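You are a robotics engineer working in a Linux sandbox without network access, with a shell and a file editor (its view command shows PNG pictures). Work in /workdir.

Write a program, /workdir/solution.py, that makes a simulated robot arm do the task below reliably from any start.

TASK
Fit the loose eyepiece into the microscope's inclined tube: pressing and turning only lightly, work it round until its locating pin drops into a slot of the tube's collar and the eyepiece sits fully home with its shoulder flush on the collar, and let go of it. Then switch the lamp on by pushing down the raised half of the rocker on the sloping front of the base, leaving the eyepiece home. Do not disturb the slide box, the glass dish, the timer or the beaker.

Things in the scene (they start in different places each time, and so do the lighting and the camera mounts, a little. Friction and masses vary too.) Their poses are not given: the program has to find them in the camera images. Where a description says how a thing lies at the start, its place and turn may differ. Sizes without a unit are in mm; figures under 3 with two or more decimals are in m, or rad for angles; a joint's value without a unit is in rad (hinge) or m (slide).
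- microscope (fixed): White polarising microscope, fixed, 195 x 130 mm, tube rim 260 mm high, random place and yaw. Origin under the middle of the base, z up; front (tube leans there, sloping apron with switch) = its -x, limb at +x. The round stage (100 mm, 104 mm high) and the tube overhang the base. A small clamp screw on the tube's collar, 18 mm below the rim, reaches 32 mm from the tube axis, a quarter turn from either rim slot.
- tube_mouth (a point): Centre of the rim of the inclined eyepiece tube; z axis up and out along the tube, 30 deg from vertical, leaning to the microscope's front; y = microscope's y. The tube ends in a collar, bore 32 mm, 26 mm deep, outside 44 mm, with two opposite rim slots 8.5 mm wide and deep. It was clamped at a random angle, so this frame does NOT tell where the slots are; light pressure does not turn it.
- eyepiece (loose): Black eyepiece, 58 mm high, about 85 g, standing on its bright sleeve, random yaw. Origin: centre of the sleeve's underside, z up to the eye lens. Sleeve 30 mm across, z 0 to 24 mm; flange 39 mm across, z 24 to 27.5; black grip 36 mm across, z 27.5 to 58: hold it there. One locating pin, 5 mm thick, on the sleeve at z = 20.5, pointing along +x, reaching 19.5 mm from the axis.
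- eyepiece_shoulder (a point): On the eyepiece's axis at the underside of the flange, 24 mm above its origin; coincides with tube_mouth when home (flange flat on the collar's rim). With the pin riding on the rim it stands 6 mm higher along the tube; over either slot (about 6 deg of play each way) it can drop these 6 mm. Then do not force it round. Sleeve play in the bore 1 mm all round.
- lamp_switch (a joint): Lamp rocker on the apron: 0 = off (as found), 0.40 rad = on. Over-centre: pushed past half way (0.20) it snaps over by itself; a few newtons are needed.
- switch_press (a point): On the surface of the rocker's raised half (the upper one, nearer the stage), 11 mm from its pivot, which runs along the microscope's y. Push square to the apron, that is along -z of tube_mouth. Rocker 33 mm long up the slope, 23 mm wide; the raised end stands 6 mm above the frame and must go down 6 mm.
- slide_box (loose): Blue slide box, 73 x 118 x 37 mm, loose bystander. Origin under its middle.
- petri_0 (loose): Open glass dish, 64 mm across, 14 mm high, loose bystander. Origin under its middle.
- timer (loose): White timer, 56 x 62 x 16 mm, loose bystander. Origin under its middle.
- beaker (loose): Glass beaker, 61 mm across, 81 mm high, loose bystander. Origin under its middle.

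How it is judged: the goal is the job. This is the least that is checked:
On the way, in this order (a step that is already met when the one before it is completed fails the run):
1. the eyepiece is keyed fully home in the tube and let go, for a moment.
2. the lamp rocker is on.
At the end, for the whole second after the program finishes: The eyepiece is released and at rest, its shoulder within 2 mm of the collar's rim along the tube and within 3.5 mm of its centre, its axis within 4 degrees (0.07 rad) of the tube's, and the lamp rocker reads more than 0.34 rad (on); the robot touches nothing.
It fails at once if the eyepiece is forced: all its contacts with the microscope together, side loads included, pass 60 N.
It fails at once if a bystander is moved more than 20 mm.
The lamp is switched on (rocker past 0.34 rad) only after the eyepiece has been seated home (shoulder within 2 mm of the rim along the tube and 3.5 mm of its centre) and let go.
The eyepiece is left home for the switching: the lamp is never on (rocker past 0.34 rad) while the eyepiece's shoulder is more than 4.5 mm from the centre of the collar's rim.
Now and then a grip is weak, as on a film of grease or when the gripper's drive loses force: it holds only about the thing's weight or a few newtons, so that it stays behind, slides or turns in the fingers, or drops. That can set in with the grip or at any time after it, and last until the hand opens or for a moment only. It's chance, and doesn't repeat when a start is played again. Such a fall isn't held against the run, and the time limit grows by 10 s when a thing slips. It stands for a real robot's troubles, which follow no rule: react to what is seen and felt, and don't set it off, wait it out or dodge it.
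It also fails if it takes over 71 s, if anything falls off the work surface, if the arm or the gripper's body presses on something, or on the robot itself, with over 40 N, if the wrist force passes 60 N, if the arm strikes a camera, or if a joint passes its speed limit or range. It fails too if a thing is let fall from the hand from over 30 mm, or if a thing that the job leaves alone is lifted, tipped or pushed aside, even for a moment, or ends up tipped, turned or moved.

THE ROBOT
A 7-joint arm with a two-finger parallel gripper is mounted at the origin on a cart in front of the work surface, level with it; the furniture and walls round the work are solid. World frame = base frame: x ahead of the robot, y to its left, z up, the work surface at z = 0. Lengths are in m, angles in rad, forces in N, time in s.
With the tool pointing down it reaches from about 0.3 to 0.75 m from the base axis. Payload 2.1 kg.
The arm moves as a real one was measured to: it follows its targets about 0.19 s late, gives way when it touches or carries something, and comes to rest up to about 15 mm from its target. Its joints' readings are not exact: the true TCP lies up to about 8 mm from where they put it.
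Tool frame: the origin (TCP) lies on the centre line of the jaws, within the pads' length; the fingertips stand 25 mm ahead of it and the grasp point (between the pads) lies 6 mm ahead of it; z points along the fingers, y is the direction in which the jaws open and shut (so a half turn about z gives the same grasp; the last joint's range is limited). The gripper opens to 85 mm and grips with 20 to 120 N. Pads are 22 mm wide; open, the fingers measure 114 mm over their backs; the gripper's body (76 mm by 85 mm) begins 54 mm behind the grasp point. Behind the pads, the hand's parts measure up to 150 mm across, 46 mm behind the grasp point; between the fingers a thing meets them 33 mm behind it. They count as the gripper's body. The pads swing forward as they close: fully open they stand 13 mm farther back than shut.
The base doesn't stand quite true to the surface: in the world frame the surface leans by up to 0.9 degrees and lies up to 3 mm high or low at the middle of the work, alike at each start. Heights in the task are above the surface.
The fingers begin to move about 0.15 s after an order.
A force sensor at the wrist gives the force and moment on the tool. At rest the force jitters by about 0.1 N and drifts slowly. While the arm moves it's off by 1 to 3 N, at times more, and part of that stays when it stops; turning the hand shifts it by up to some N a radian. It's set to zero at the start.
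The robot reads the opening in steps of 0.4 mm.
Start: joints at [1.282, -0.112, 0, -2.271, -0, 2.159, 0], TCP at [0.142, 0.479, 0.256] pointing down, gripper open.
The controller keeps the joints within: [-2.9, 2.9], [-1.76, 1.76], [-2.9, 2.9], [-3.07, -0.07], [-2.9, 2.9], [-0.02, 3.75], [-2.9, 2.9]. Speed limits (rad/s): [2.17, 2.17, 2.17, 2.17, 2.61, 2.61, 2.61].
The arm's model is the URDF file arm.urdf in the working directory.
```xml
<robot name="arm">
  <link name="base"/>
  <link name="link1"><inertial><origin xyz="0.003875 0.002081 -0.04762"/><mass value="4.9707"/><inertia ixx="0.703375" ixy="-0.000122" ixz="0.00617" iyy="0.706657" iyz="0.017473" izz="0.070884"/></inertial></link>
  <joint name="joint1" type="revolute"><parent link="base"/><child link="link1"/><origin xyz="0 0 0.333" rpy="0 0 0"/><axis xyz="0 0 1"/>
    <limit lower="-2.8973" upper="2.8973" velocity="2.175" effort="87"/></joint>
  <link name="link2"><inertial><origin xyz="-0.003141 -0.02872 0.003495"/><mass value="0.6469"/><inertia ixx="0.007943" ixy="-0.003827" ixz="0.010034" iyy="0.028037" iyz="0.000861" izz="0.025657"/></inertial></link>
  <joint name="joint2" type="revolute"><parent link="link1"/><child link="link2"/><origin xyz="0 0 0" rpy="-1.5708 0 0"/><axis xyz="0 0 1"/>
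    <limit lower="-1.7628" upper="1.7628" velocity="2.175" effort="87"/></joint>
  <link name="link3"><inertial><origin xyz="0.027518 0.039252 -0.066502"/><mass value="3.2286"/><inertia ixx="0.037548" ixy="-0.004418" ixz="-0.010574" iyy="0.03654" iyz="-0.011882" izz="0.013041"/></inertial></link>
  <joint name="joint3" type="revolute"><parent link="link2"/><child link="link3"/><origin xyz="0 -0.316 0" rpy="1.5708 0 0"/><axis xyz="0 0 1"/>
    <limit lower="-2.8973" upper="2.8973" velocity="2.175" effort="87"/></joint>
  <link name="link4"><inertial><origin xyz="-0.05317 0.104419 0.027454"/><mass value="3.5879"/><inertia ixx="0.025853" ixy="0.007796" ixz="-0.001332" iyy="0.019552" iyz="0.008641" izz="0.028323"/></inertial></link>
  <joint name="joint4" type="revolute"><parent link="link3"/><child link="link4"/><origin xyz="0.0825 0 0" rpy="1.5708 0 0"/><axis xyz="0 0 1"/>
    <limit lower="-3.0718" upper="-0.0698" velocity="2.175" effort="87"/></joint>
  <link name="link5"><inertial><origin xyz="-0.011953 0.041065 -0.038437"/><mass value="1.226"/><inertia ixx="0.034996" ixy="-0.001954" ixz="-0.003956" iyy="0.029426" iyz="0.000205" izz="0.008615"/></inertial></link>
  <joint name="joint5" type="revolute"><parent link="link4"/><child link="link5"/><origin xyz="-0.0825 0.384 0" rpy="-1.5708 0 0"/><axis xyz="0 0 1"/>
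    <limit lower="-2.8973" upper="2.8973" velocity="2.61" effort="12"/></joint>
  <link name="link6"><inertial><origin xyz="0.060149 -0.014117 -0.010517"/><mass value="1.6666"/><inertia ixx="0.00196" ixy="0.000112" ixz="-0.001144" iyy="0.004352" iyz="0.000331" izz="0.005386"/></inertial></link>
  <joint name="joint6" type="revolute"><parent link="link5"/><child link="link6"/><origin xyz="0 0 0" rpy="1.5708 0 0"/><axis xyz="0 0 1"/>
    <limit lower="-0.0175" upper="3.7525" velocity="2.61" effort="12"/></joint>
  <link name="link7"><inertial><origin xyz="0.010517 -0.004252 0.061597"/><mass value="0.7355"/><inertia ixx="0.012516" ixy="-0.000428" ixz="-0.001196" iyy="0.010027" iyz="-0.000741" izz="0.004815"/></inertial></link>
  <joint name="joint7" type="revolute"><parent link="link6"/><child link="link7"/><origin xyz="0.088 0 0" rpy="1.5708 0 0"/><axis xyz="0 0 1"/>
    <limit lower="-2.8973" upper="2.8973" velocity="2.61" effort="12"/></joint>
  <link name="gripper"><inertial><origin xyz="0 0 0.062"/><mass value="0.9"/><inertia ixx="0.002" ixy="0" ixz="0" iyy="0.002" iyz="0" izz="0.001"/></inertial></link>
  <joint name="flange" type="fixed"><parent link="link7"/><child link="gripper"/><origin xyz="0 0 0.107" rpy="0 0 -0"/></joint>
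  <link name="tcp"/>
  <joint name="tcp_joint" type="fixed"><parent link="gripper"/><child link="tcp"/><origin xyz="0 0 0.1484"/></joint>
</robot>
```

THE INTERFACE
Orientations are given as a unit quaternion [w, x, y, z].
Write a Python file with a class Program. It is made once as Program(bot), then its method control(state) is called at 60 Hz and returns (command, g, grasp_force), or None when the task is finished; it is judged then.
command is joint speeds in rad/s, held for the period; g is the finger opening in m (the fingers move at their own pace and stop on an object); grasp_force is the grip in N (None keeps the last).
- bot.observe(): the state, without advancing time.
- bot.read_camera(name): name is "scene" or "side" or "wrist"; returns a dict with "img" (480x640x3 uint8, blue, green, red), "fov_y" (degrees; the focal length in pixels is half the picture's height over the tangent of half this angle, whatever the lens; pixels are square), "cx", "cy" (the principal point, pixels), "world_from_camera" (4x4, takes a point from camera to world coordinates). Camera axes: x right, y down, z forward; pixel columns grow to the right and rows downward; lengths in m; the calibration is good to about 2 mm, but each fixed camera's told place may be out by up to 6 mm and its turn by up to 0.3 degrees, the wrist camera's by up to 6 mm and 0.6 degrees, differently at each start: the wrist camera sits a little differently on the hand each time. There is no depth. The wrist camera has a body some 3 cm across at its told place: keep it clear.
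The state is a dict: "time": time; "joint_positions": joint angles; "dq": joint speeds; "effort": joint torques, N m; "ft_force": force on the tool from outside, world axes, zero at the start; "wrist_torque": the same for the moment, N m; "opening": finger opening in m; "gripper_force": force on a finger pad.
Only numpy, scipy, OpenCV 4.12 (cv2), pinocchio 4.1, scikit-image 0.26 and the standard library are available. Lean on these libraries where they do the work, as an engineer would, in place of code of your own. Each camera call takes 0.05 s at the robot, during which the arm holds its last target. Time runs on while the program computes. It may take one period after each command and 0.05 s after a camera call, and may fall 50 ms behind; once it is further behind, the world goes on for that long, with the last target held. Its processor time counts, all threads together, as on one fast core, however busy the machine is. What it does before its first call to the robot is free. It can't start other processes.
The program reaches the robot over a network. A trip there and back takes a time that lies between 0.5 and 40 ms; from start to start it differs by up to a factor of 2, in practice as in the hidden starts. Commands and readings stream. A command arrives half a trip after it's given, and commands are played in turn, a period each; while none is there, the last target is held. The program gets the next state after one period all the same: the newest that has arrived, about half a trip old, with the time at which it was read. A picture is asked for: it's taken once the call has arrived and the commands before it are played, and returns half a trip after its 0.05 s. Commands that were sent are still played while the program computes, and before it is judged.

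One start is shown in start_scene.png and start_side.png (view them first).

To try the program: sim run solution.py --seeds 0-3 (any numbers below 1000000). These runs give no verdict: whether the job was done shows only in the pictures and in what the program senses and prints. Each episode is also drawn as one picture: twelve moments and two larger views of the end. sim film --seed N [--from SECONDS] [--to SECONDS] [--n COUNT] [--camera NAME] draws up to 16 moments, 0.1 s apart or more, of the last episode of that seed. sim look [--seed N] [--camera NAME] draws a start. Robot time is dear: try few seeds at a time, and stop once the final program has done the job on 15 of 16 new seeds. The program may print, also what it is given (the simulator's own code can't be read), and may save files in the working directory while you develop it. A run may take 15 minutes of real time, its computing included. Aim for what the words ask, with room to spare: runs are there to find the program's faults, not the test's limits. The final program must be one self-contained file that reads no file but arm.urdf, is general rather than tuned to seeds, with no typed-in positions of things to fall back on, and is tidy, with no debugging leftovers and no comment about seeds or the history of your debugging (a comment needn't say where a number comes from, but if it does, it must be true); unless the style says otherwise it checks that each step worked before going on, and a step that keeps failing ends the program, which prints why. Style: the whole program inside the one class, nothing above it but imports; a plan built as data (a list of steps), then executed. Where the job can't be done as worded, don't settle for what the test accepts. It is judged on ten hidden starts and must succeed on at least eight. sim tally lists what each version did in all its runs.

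View /workdir/start_scene.png

View /workdir/start_side.png

```bash
cd /workdir; ls -la; sim --help; sim run --help; sim look --help; sim film --help; nproc; python3 -c "import matplotlib; print(matplotlib.__version__)"
```

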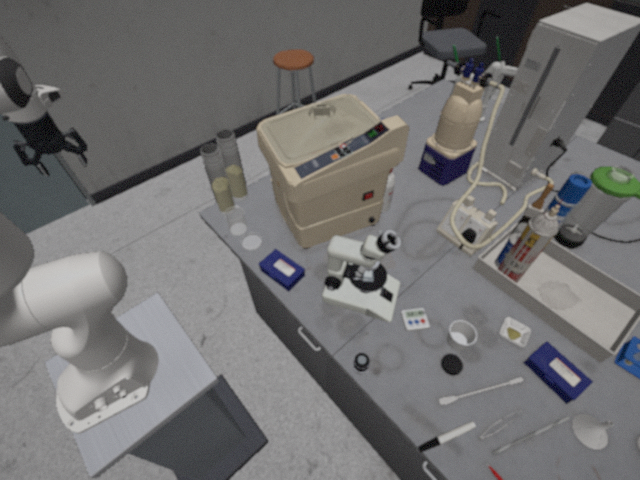

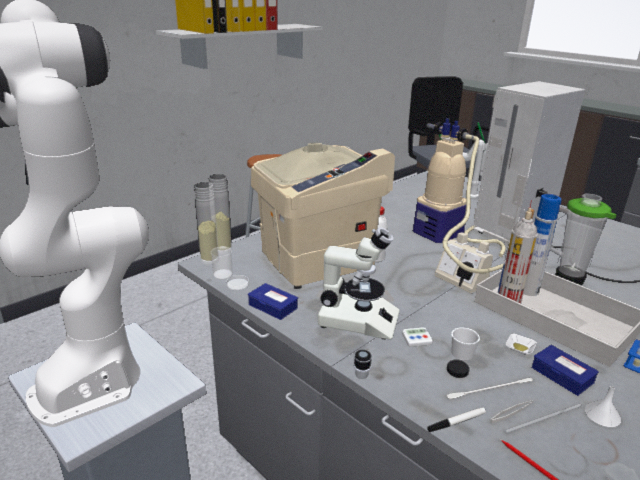

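```text
total 1016
drwxr-xr-x  3 agent agent   4096 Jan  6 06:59 .
drwxr-xr-x 23 root  root    4096 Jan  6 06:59 ..
-rw-r--r--  1 agent agent   3563 Jan  1  1970 arm.urdf
drwxr-xr-x  2 agent agent   4096 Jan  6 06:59 pics
-rw-r--r--  1 agent agent 511057 Jan  1  1970 start_scene.png
-rw-r--r--  1 agent agent 510172 Jan  1  1970 start_side.png
usage: sim [-h] {run,look,film,tally} ...

positional arguments:
  {run,look,film,tally}

options:
  -h, --help            show this help message and exit
usage: sim run [-h] [--seeds SEEDS] [--film] program

positional arguments:
  program

options:
  -h, --help     show this help message and exit
  --seeds SEEDS
  --film
usage: sim look [-h] [--seed SEED] [--camera CAMERA]

options:
  -h, --help       show this help message and exit
  --seed SEED
  --camera CAMERA
usage: sim film [-h] [--seed SEED] [--from START] [--to STOP] [--n N]
                [--camera CAMERA]

options:
  -h, --help       show this help message and exit
  --seed SEED
  --from START
  --to STOP
  --n N
  --camera CAMERA
4
Traceback (most recent call last):
  File "<string>", line 1, in <module>
    import matplotlib; print(matplotlib.__version__)
    ^^^^^^^^^^^^^^^^^
ModuleNotFoundError: No module named 'matplotlib'
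```

```bash
cd /workdir; for s in 0 1 2 3 4 5 6 7; do sim look --seed $s; done; sim look --seed 0 --camera wrist; ls -la pics; sim tally
```

```text
picture: /workdir/pics/look_1.png
picture: /workdir/pics/look_2.png
picture: /workdir/pics/look_3.png
picture: /workdir/pics/look_4.png
picture: /workdir/pics/look_5.png
picture: /workdir/pics/look_6.png
picture: /workdir/pics/look_7.png
picture: /workdir/pics/look_8.png
picture: /workdir/pics/look_9.png
total 4420
drwxr-xr-x 2 agent agent   4096 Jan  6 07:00 .
drwxr-xr-x 3 agent agent   4096 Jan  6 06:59 ..
-rw-r--r-- 1 agent agent 496857 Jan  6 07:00 look_1.png
-rw-r--r-- 1 agent agent 503070 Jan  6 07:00 look_2.png
-rw-r--r-- 1 agent agent 511112 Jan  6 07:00 look_3.png
-rw-r--r-- 1 agent agent 511688 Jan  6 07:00 look_4.png
-rw-r--r-- 1 agent agent 508897 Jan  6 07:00 look_5.png
-rw-r--r-- 1 agent agent 516585 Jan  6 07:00 look_6.png
-rw-r--r-- 1 agent agent 513752 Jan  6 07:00 look_7.png
-rw-r--r-- 1 agent agent 506220 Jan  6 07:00 look_8.png
-rw-r--r-- 1 agent agent 434148 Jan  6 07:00 look_9.png
no runs yet
```

```bash
cd /workdir; python3 -c "
import cv2,numpy as np
im=[cv2.imread(f'pics/look_{i}.png') for i in range(1,10)]
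print([i.shape for i in im])
cv2.imwrite('/tmp/m.png',np.vstack([np.hstack(im[i:i+3]) for i in (0,3,6)]))
"
```

View /tmp/m.png

```text
[(480, 640, 3), (480, 640, 3), (480, 640, 3), (480, 640, 3), (480, 640, 3), (480, 640, 3), (480, 640, 3), (480, 640, 3), (480, 640, 3)]
```

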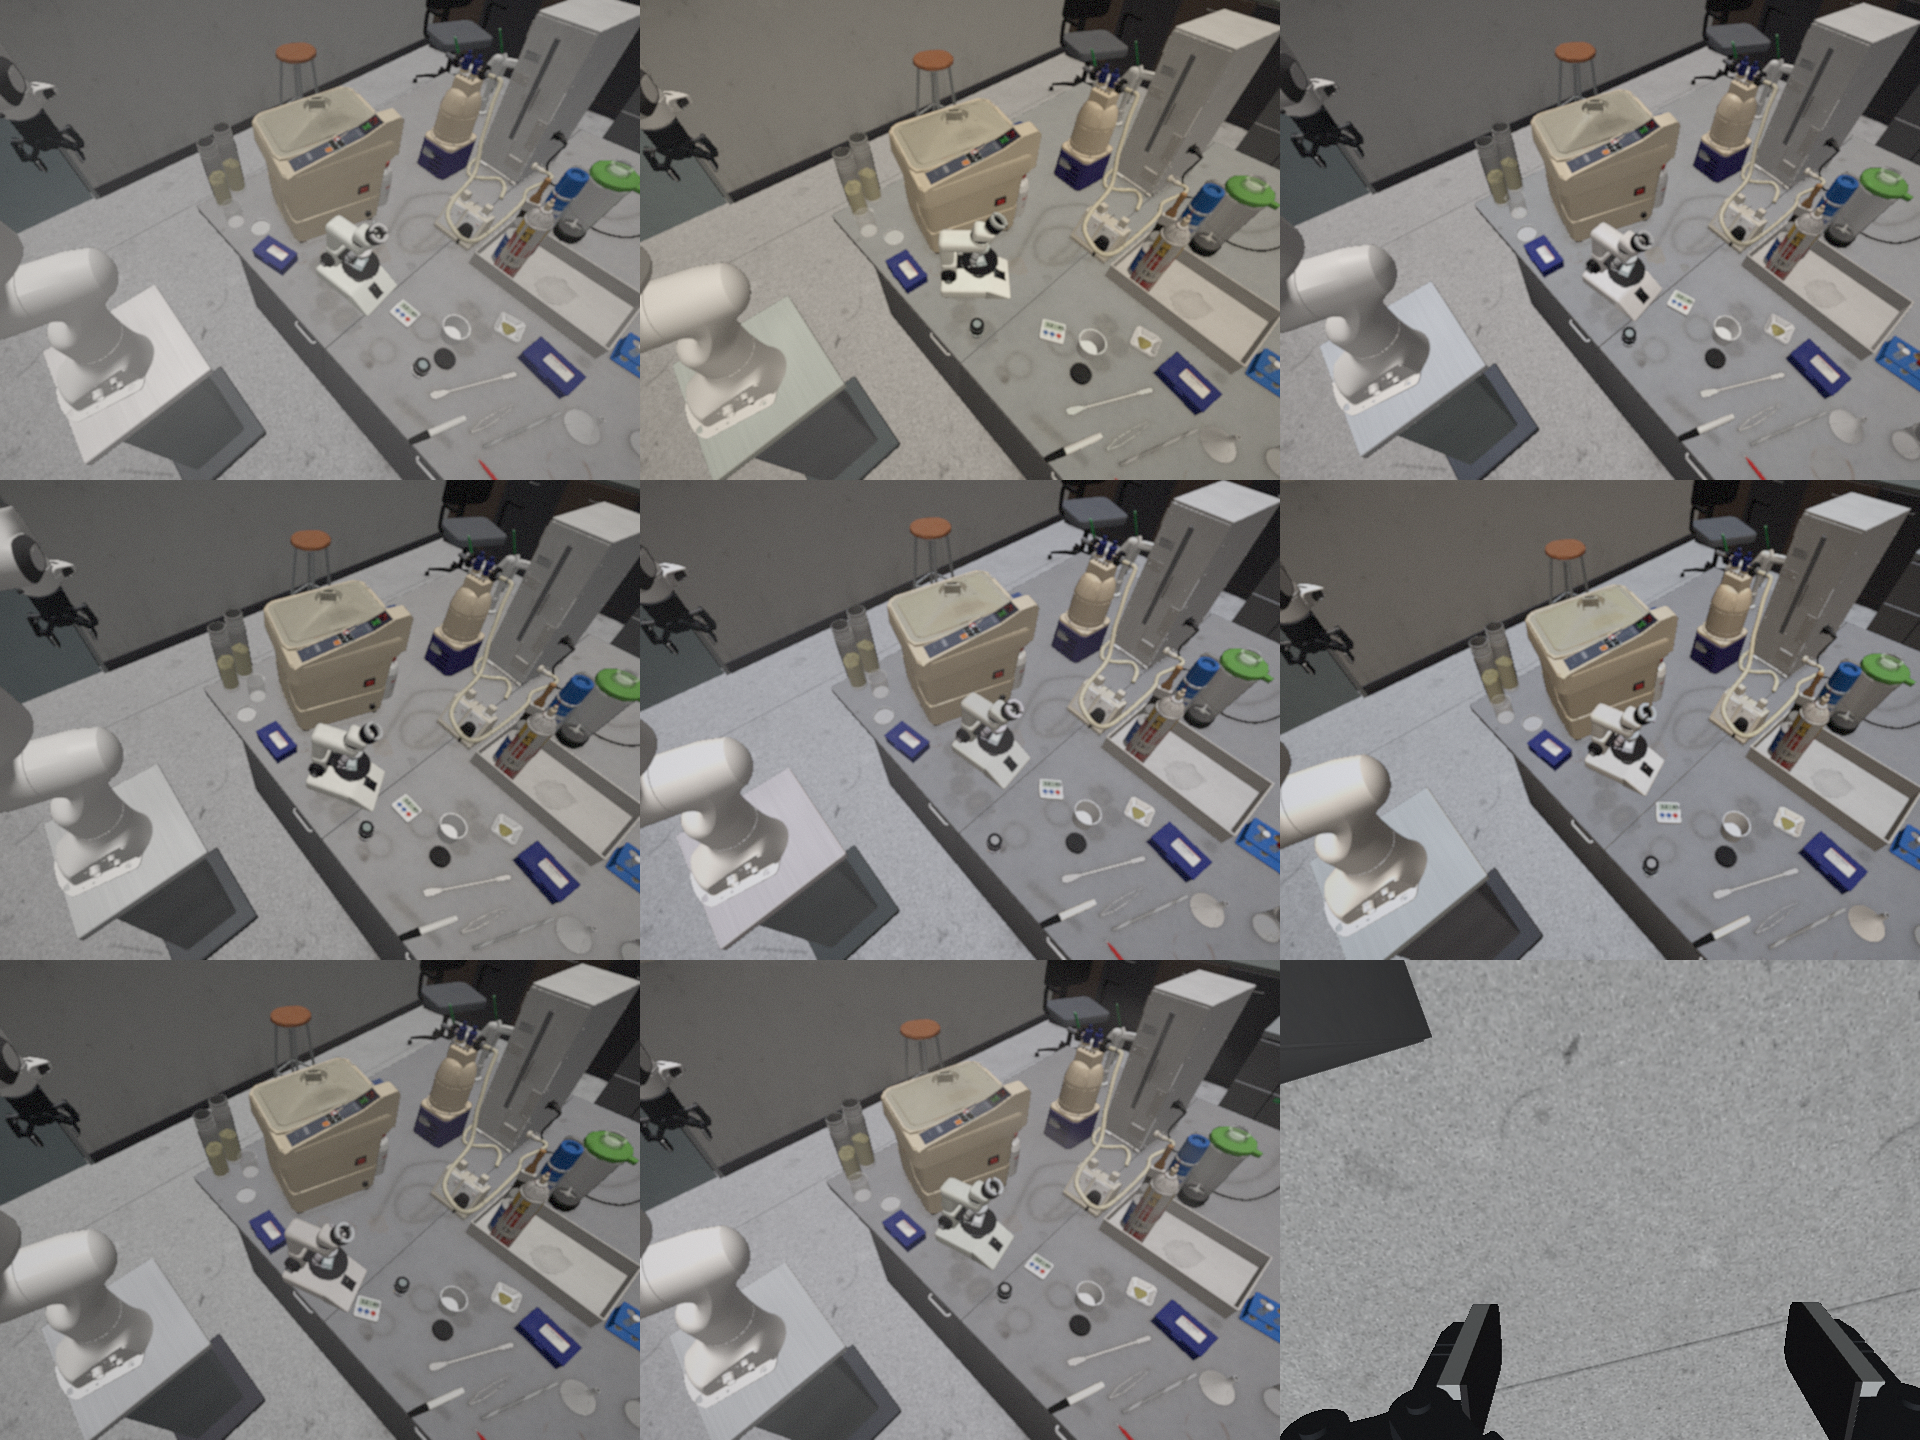

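```bash
cd /workdir; mkdir -p dev data; cat > dev/probe0.py <<'E'
import numpy as np, pickle, time, os
class Program:
    def __init__(s,bot):
        s.bot=bot
    def control(s,st):
        d={n:s.bot.read_camera(n) for n in ('scene','side','wrist')}
        d['state']=st
        pickle.dump(d,open(f'/workdir/data/start_{time.time_ns()}.pkl','wb'))
        np.set_printoptions(precision=4,suppress=True)
        print(st, os.getcwd())
        for n in ('scene','side','wrist'): print(n,{k:v for k,v in d[n].items() if k!='img'})
        return None
E
time sim run dev/probe0.py --seeds 0-1; ls data pics
```

```text
seed 0: ran (1.47 s)
  peaks (forces smoothed over 0.04 s; joint_speed as a share of its limit): {'wrist_N': 0.03, 'joint_speed': 0.0}
  printed:
    {'time': 0.0, 'joint_positions': array([ 1.282 , -0.1118, -0.    , -2.2704, -0.    ,  2.1593,  0.    ]), 'dq': array([-0.0017, -0.001 , -0.0015, -0.0005,  0.0004,  0.0024,  0.0004]), 'effort': array([ -0.2911, -25.8733,  -0.4361,  22.4097,   0.5799,   2.4467,
            -0.0291]), 'ft_force': array([0., 0., 0.]), 'wrist_torque': array([-0.0017, -0.0011, -0.0025]), 'gripper_force': 0.0, 'opening': 0.085386} /workdir
    scene {'fov_y': 68.80229201003613, 'cx': 321.0575500759914, 'cy': 239.78513930895267, 'world_from_camera': array([[ 0.752 , -0.5313,  0.3901,  0.1822],
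           [-0.6585, -0.5777,  0.4824, -0.5641],
           [-0.0309, -0.6196, -0.7843,  0.858 ],
           [ 0.    ,  0.    ,  0.    ,  1.    ]])}
    side {'fov_y': 49.13871843470693, 'cx': 324.3031985259949, 'cy': 245.64142476880036, 'world_from_camera': array([[ 0.6744, -0.3564,  0.6466, -0.3129],
           [-0.7378, -0.2909,  0.6091, -0.9377],
           [-0.029 , -0.8879, -0.4592,  0.7697],
           [ 0.    ,  0.    ,  0.    ,  1.    ]])}
    wrist {'fov_y': 51.70458327000845, 'cx': 318.44065153779303, 'cy': 234.42195891871654, 'world_from_camera': array([[-0.9587,  0.2699,  0.0899,  0.1306],
           [ 0.2845,  0.9091,  0.3042,  0.3987],
           [ 0.0004,  0.3172, -0.9483,  0.3741],
           [ 0.    ,  0.    ,  0.    ,  1.    ]])}
seed 1: ran (1.47 s)
  peaks (forces smoothed over 0.04 s; joint_speed as a share of its limit): {'wrist_N': 0.03, 'joint_speed': 0.0}
  printed:
    {'time': 0.0, 'joint_positions': array([ 1.282 , -0.1118, -0.    , -2.2704,  0.    ,  2.1593, -0.    ]), 'dq': array([-0.0014, -0.0004,  0.0016,  0.0009,  0.0006,  0.0012,  0.0009]), 'effort': array([ -0.2891, -25.8578,  -0.4287,  22.4281,   0.5937,   2.4527,
            -0.0294]), 'ft_force': array([0., 0., 0.]), 'wrist_torque': array([ 0.0025, -0.0057,  0.0017]), 'gripper_force': 0.0, 'opening': 0.085386} /workdir
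    scene {'fov_y': 68.80229201003613, 'cx': 321.0575500759914, 'cy': 239.78513930895267, 'world_from_camera': array([[ 0.7539, -0.5155,  0.4074,  0.1984],
           [-0.6569, -0.5807,  0.4808, -0.5457],
           [-0.0113, -0.6301, -0.7764,  0.8605],
           [ 0.    ,  0.    ,  0.    ,  1.    ]])}
    side {'fov_y': 49.13871843470693, 'cx': 324.3031985259949, 'cy': 245.64142476880036, 'world_from_camera': array([[ 0.6797, -0.3684,  0.6342, -0.295 ],
           [-0.7333, -0.3217,  0.599 , -0.9327],
           [-0.0166, -0.8722, -0.4889,  0.7927],
           [ 0.    ,  0.    ,  0.    ,  1.    ]])}
    wrist {'fov_y': 51.70458327000845, 'cx': 318.44065153779303, 'cy': 234.42195891871654, 'world_from_camera': array([[-0.9587,  0.2699,  0.0899,  0.1306],
           [ 0.2845,  0.9091,  0.3042,  0.3987],
           [ 0.0004,  0.3172, -0.9483,  0.3741],
           [ 0.    ,  0.    ,  0.    ,  1.    ]])}
2 run
data:
start_1799218875027496879.pkl
start_1799218875129759155.pkl

pics:
look_1.png
look_2.png
look_3.png
look_4.png
look_5.png
look_6.png
look_7.png
look_8.png
look_9.png

real	0m4.611s
user	0m0.031s
sys	0m0.005s
```

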